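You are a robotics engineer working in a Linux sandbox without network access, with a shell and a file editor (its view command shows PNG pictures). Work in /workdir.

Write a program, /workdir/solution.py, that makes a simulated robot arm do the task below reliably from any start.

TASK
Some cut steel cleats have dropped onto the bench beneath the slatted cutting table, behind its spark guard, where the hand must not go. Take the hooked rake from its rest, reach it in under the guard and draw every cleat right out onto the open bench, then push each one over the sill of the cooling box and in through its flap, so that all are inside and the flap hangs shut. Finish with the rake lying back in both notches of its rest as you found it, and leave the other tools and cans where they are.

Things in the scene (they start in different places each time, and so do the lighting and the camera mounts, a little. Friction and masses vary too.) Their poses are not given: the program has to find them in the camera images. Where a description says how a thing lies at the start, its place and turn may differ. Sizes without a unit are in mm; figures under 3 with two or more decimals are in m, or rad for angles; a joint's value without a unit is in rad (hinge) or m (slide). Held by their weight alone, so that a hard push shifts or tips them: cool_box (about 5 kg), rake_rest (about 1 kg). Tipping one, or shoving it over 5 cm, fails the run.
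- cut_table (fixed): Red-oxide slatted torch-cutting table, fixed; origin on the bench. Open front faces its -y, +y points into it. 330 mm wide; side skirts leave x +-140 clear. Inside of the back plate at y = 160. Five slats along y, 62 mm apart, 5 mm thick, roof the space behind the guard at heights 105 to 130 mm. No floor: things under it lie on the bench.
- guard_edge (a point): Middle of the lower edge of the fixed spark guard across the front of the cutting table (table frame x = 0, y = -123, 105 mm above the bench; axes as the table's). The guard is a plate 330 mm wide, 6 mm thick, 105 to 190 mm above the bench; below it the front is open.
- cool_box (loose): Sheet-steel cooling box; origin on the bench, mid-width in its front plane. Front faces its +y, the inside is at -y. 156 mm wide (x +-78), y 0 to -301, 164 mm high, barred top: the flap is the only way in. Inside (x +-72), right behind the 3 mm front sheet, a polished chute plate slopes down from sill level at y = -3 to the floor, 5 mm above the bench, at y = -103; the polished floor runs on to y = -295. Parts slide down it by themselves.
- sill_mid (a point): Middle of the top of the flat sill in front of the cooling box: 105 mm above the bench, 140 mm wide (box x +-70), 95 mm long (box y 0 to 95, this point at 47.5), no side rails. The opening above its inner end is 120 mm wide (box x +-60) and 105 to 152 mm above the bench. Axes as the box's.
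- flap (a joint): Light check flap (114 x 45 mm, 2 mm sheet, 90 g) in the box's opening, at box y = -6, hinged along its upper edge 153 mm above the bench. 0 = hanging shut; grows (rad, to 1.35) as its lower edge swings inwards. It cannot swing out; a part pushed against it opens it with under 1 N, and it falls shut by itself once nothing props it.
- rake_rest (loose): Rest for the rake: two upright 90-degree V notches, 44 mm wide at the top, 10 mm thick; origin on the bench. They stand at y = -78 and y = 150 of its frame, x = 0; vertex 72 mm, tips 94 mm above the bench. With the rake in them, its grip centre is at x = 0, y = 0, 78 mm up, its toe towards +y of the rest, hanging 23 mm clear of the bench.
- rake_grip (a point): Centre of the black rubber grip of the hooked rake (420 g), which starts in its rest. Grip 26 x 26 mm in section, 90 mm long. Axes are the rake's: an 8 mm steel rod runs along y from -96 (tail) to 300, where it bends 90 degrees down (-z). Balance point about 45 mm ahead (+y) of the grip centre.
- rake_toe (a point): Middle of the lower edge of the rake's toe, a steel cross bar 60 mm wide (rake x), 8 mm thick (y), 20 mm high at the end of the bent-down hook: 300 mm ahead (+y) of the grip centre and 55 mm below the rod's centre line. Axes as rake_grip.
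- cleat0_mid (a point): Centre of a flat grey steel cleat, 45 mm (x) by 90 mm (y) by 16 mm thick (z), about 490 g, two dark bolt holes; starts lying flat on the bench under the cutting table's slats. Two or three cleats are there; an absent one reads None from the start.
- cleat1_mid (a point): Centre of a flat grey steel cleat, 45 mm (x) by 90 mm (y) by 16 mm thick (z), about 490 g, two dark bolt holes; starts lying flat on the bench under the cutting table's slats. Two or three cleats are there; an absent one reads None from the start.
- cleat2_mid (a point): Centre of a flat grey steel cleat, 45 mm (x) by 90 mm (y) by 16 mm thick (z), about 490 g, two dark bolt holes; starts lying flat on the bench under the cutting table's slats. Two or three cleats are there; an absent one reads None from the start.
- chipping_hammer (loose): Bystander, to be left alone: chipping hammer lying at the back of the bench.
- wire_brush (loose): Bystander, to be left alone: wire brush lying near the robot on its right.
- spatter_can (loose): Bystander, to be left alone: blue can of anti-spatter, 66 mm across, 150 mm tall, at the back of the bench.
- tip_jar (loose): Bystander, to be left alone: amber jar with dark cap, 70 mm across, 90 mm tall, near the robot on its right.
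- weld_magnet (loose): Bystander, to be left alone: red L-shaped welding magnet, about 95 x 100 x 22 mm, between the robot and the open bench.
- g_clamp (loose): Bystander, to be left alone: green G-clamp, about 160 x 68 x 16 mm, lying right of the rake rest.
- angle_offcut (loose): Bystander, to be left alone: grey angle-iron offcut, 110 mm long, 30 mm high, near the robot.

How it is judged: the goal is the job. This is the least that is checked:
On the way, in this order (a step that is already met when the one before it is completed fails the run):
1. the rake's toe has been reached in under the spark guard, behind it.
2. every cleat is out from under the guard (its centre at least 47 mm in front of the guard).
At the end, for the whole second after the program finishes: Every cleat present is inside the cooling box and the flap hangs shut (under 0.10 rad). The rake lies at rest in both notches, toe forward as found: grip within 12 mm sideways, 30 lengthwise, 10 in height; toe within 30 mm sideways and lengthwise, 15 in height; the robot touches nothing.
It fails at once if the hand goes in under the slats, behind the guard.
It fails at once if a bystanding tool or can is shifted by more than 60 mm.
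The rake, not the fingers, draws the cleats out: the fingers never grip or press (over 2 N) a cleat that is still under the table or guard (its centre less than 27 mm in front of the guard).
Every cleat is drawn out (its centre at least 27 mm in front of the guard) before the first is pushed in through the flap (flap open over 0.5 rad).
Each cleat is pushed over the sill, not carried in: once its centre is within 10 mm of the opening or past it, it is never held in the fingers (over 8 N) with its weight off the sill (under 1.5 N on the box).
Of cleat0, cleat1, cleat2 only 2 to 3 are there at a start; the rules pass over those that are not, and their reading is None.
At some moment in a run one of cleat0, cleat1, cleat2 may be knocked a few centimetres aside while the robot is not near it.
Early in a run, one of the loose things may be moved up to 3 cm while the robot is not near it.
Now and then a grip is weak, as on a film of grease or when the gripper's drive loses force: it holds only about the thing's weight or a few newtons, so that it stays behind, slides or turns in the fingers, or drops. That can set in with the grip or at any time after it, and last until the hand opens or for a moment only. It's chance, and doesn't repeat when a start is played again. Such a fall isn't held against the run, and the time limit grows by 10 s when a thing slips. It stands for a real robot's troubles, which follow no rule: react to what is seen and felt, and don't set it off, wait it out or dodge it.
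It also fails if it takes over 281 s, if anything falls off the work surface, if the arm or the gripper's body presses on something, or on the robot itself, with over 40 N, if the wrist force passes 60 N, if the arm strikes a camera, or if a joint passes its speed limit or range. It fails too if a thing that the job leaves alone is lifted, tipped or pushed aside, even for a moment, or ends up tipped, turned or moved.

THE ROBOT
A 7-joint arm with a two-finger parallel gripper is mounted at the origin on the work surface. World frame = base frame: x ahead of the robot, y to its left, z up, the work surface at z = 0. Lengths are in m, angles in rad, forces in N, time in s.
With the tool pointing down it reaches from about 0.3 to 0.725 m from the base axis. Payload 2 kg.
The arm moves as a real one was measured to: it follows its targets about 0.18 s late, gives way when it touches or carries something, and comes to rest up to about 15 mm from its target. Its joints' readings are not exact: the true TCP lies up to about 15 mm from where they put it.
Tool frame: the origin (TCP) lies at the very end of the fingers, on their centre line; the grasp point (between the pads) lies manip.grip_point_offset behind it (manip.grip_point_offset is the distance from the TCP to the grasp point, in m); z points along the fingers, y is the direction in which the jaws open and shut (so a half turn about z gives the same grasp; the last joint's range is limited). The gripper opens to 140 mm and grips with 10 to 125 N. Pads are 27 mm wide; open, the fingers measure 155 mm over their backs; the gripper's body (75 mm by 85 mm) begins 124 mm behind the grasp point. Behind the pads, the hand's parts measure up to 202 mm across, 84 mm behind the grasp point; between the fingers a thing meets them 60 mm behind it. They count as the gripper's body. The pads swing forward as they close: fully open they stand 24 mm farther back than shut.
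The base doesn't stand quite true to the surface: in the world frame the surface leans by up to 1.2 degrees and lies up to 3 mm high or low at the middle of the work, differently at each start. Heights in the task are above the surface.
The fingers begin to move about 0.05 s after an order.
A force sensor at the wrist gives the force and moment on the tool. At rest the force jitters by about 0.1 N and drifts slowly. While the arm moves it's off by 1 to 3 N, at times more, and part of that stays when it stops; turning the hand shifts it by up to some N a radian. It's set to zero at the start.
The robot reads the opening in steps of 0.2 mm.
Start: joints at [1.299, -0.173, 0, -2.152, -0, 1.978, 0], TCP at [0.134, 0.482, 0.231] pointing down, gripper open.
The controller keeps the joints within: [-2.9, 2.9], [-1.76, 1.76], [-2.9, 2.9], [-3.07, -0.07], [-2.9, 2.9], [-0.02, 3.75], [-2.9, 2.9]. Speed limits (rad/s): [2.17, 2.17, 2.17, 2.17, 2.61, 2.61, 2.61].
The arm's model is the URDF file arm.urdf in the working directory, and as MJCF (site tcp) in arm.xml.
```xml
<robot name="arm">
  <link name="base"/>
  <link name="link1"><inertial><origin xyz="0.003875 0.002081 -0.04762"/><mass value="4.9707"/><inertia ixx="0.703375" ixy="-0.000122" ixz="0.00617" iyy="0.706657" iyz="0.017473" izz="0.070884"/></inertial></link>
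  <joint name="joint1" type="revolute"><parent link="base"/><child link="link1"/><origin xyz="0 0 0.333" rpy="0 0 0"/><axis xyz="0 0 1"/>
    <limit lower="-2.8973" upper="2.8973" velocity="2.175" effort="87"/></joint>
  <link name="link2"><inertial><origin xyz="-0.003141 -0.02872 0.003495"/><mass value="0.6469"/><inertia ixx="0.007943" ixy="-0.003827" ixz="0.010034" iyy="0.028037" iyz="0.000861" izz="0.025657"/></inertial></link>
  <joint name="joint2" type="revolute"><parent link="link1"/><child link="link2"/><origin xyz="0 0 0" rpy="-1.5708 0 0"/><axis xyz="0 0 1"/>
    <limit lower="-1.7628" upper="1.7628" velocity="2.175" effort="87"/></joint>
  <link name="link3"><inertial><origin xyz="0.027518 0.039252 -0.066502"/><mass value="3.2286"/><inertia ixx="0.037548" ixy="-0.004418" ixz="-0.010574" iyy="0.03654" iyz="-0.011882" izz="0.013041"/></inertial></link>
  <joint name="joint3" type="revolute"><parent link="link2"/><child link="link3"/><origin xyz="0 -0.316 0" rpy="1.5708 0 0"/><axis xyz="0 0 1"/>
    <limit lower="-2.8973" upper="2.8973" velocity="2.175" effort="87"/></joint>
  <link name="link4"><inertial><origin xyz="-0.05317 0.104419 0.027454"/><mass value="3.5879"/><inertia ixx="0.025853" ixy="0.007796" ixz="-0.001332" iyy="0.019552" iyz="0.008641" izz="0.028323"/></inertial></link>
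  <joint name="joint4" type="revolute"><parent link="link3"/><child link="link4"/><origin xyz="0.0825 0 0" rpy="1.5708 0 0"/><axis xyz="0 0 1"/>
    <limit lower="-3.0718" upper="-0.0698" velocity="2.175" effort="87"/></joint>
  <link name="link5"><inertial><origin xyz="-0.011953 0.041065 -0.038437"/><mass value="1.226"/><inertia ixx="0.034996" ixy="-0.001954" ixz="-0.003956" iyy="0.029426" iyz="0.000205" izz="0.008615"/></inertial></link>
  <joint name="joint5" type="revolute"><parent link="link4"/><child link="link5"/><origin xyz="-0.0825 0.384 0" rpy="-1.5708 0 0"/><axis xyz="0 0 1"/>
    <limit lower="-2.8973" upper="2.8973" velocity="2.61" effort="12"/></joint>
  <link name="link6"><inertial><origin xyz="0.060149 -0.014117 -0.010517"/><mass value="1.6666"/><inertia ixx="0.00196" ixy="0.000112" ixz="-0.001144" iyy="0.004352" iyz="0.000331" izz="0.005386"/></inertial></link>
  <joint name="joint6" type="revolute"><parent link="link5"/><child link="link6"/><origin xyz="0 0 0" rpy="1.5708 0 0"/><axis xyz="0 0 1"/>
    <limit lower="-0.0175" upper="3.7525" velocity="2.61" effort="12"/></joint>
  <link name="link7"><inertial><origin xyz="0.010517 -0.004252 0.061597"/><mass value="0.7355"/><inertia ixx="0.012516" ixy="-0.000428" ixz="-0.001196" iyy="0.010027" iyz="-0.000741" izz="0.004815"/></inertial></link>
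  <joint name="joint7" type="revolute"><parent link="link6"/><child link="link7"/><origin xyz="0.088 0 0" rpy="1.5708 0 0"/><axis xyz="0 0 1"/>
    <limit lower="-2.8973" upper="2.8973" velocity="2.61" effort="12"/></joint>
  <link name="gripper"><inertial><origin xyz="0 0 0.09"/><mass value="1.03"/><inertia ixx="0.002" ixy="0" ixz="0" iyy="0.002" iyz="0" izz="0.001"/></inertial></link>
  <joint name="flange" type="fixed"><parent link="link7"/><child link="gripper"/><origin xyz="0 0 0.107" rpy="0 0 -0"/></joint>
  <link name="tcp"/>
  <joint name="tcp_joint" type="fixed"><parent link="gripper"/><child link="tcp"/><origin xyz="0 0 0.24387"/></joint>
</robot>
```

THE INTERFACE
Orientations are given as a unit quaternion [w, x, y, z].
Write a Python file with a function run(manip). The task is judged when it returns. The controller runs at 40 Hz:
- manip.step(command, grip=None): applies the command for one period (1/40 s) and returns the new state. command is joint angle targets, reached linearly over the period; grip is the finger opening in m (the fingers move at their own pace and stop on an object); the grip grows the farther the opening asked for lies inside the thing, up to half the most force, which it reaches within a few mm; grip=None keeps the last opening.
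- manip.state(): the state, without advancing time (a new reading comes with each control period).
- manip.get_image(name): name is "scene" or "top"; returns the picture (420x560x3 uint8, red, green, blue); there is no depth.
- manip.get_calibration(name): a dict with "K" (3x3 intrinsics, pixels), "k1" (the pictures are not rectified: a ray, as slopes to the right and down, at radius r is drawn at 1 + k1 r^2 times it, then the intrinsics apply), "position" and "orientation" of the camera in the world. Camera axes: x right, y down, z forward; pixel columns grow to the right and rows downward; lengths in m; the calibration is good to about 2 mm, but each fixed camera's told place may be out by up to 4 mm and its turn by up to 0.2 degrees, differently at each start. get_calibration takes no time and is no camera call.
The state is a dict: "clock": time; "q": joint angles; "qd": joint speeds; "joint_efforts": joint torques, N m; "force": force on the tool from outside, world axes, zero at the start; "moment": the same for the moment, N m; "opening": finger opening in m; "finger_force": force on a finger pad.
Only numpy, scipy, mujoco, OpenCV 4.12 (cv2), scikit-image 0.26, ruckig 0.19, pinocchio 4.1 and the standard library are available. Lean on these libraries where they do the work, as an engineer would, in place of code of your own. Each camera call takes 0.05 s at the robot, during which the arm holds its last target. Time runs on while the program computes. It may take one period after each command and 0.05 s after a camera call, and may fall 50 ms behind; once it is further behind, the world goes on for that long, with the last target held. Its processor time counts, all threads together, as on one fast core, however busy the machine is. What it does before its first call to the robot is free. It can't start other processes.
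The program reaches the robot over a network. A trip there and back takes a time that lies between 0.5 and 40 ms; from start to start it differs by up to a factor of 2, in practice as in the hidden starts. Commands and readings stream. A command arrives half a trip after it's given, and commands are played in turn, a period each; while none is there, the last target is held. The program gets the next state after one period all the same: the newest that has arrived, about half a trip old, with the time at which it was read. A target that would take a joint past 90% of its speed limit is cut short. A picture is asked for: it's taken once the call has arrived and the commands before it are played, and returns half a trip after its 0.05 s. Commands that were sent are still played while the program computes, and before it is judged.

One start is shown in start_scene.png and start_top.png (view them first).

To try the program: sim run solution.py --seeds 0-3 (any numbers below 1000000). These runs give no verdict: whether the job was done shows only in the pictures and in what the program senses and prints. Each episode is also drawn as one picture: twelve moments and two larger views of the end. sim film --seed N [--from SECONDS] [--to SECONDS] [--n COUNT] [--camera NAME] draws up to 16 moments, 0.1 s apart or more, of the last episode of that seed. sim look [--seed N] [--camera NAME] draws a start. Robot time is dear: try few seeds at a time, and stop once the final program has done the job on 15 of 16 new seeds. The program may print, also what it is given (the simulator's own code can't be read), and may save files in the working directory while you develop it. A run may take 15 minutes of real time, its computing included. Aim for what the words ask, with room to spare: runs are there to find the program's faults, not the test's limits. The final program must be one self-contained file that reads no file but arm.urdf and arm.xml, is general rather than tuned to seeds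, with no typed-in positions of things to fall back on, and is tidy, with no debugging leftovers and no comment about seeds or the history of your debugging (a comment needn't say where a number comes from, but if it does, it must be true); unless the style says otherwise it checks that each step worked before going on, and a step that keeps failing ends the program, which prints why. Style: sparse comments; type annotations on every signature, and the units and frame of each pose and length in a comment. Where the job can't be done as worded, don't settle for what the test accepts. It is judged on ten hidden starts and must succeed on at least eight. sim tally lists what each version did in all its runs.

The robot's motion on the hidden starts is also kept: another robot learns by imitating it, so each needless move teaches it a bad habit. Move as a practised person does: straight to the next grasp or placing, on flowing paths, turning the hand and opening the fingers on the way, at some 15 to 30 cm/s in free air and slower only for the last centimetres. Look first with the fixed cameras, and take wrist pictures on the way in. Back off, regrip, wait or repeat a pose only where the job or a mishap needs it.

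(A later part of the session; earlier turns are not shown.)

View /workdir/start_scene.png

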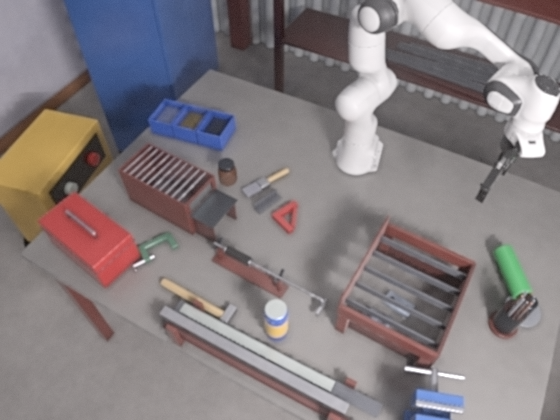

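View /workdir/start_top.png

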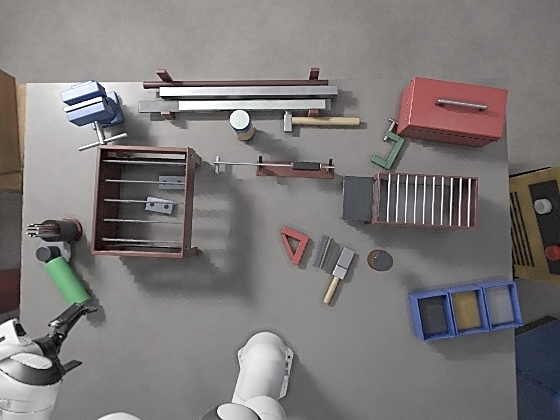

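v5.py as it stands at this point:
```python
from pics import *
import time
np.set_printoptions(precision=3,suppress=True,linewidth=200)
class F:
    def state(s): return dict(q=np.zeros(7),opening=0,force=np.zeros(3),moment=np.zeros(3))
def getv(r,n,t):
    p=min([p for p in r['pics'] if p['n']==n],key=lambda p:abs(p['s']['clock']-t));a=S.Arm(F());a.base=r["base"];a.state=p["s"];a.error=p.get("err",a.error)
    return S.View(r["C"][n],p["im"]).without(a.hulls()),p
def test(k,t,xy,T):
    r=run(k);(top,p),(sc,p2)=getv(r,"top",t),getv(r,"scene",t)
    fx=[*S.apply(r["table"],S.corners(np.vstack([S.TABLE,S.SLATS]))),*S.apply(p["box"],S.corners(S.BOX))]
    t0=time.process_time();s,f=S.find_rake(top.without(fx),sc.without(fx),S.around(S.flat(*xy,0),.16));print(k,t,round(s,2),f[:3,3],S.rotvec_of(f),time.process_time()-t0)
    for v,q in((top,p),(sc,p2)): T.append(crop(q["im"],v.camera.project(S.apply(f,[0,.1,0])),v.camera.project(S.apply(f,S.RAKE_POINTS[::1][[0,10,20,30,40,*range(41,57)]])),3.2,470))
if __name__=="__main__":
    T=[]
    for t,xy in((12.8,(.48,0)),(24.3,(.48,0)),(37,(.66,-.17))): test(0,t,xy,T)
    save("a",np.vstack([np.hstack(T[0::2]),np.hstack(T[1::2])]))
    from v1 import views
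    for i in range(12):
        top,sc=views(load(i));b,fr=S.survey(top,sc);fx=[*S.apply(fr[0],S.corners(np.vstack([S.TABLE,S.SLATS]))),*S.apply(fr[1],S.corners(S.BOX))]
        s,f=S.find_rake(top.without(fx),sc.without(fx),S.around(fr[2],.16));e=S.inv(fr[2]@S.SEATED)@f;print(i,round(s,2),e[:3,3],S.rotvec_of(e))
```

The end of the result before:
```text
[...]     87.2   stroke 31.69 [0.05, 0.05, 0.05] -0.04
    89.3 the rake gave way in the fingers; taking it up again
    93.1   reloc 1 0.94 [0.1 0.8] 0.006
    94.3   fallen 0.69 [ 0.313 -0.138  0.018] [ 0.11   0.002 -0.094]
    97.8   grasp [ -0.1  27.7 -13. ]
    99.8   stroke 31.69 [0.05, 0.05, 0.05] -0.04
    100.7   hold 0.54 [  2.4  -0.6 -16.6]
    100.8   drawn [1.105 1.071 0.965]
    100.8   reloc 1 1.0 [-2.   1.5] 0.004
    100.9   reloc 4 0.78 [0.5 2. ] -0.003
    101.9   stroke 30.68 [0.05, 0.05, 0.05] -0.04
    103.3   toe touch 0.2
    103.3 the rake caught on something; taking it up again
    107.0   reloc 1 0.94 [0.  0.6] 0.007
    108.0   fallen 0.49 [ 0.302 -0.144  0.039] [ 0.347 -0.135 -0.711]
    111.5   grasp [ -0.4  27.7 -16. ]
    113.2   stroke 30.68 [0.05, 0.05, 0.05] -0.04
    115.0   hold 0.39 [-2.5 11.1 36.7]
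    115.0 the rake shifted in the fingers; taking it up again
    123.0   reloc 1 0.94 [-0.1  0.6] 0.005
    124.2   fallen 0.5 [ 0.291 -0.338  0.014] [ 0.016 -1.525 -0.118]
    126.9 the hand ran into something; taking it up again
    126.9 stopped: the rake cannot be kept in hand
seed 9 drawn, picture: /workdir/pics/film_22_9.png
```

```bash
cd /workdir; python plot.py 1 23 37 a; cat > v6.py <<'E'
from v5 import *
from scipy.optimize import least_squares
T=[]
for k in (0,1,9):
    r=run(k);print("seed",k);P=r["pics"];a=S.Arm(F());a.base=r["base"]
    for i,p in enumerate(P):
        if p["s"]["finger_force"]>5: continue
        v=S.View(r["C"][p["n"]],p["im"]);t=a.tool_at(p["s"]["q"],np.zeros(13));uv=S.find_fingers(v,t,p["s"]["opening"],7);g=S.find_fingers.dbg
        if p["s"]["clock"]<48: print("  %.1f"%p["s"]["clock"],p["n"],t[:3,3],"%.3f %.2f"%(p["s"]["opening"],g[0]),g[2],"est shift",(a.tool_at(p["s"]["q"],p.get("err",np.zeros(13)))-t)[:3,3]*1000)
        if 24<p["s"]["clock"]<38 and len(T)<18: T.append(crop(p["im"],v.camera.project(t[:3,3]),g[3],5,300))
    for tt,e in r["ev"]:
        if "'  touch" in e:
            l=min(r["log"],key=lambda l:abs(l["s"]["clock"]-tt));print("  touch",tt,e,a.tool_at(l["s"]["q"],np.zeros(13))[:3,3]*1000)
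T+=[T[0]*0]*(18-len(T))
save("b",np.vstack([np.hstack(T[i:i+6]) for i in (0,6,12)]))
E
python v6.py
```

View /workdir/pics/a.png

View /workdir/pics/b.png

```text
seed 0
  0.1 top [0.135 0.486 0.224] 0.140 0.92 [0.5  2.75] est shift [0. 0. 0.]
  0.1 scene [0.135 0.486 0.224] 0.140 0.68 [-0.5 -3. ] est shift [0. 0. 0.]
  4.2 scene [ 0.667 -0.167  0.118] 0.070 0.42 [ 2.25 -0.75] est shift [-2.233  2.466  4.55 ]
  29.8 scene [ 0.675 -0.164  0.124] 0.070 0.43 [ 2.   -0.75] est shift [-5.65   5.316  1.372]
  32.1 scene [0.33  0.132 0.05 ] 0.070 0.64 [ 0.5  -2.75] est shift [-7.861  0.173  1.993]
  36.9 top [ 0.479 -0.436  0.208] 0.060 0.26 [5.5  3.75] est shift [-2.543  5.019  1.021]
  40.7 top [ 0.478 -0.436  0.208] 0.022 0.23 [ 0.75 -1.  ] est shift [-2.549  5.007  1.016]
  44.6 top [ 0.478 -0.436  0.208] 0.022 0.23 [ 1. -1.] est shift [-2.551  5.006  1.016]
  touch 33.125 ('  touch', 8.3) [335.733 134.86    0.353]
seed 1
  0.1 top [0.134 0.481 0.236] 0.140 0.78 [0.5  3.75] est shift [0. 0. 0.]
  0.2 scene [0.134 0.481 0.236] 0.140 0.54 [-0.25 -2.75] est shift [0. 0. 0.]
  4.1 scene [ 0.653 -0.149  0.118] 0.070 0.29 [ 3.   -6.75] est shift [-2.832  6.109  2.918]
  23.2 scene [ 0.658 -0.149  0.125] 0.070 0.28 [ 2.75 -6.25] est shift [-6.122  4.994  2.699]
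  25.0 scene [0.471 0.076 0.052] 0.070 0.54 [ 2.  -2.5] est shift [-8.175  2.188  2.521]
  29.5 top [ 0.49  -0.436  0.207] 0.060 0.26 [ 0.   -4.75] est shift [-2.894  6.647  2.552]
  33.9 scene [0.471 0.078 0.049] 0.070 0.58 [ 2.   -2.75] est shift [-8.855  3.214  2.929]
  38.9 top [ 0.49  -0.436  0.207] 0.060 0.26 [-0.75 -4.5 ] est shift [-3.273  6.614  3.45 ]
  42.1 scene [ 0.48  -0.245  0.142] 0.022 0.48 [ 2.5  -0.25] est shift [-5.764  5.839  3.294]
  43.6 top [ 0.491 -0.435  0.206] 0.022 0.28 [-5.25  2.75] est shift [-3.277  6.628  3.455]
  45.6 scene [ 0.657 -0.145  0.118] 0.070 0.29 [ 2.5  -1.75] est shift [-6.668  6.411  4.093]
  touch 25.9917 ('  touch', 9.0) [477.074  76.832   1.256]
  touch 35.4 ('  touch', 9.7) [479.304  78.436   1.155]
seed 9
  0.1 top [0.134 0.481 0.235] 0.140 0.67 [-0.5  1.5] est shift [0. 0. 0.]
  0.1 scene [0.134 0.481 0.235] 0.140 0.57 [-0.5  -1.75] est shift [0. 0. 0.]
  4.0 scene [ 0.65  -0.114  0.117] 0.070 0.44 [2.75 0.25] est shift [-0.615 -0.378  4.966]
  30.2 scene [ 0.654 -0.123  0.128] 0.070 0.41 [2.75 0.25] est shift [-3.083  7.756  0.199]
  32.2 scene [0.344 0.08  0.051] 0.070 0.73 [ 1.25 -1.75] est shift [-5.035  3.099  1.072]
  37.5 top [ 0.438 -0.484  0.209] 0.060 0.22 [-1.25 -1.  ] est shift [1.423 7.524 0.197]
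  40.5 scene [0.428 0.106 0.051] 0.070 0.74 [ 1.5 -2. ] est shift [-5.728  3.266  2.2  ]
  41.5 scene [0.524 0.07  0.05 ] 0.070 0.55 [ 2.5 -2. ] est shift [-5.823  4.648  2.288]
  42.7 scene [0.346 0.081 0.048] 0.070 0.69 [ 1.25 -0.75] est shift [-6.057  1.688  3.556]
  47.2 top [ 0.437 -0.485  0.209] 0.070 0.23 [-3.25  2.25] est shift [1.129 7.726 1.092]
  touch 33.7583 ('  touch', 7.3) [351.89   83.832  -0.024]
  touch 44.375 ('  touch', 22.8) [489.813  72.597  15.291]
```

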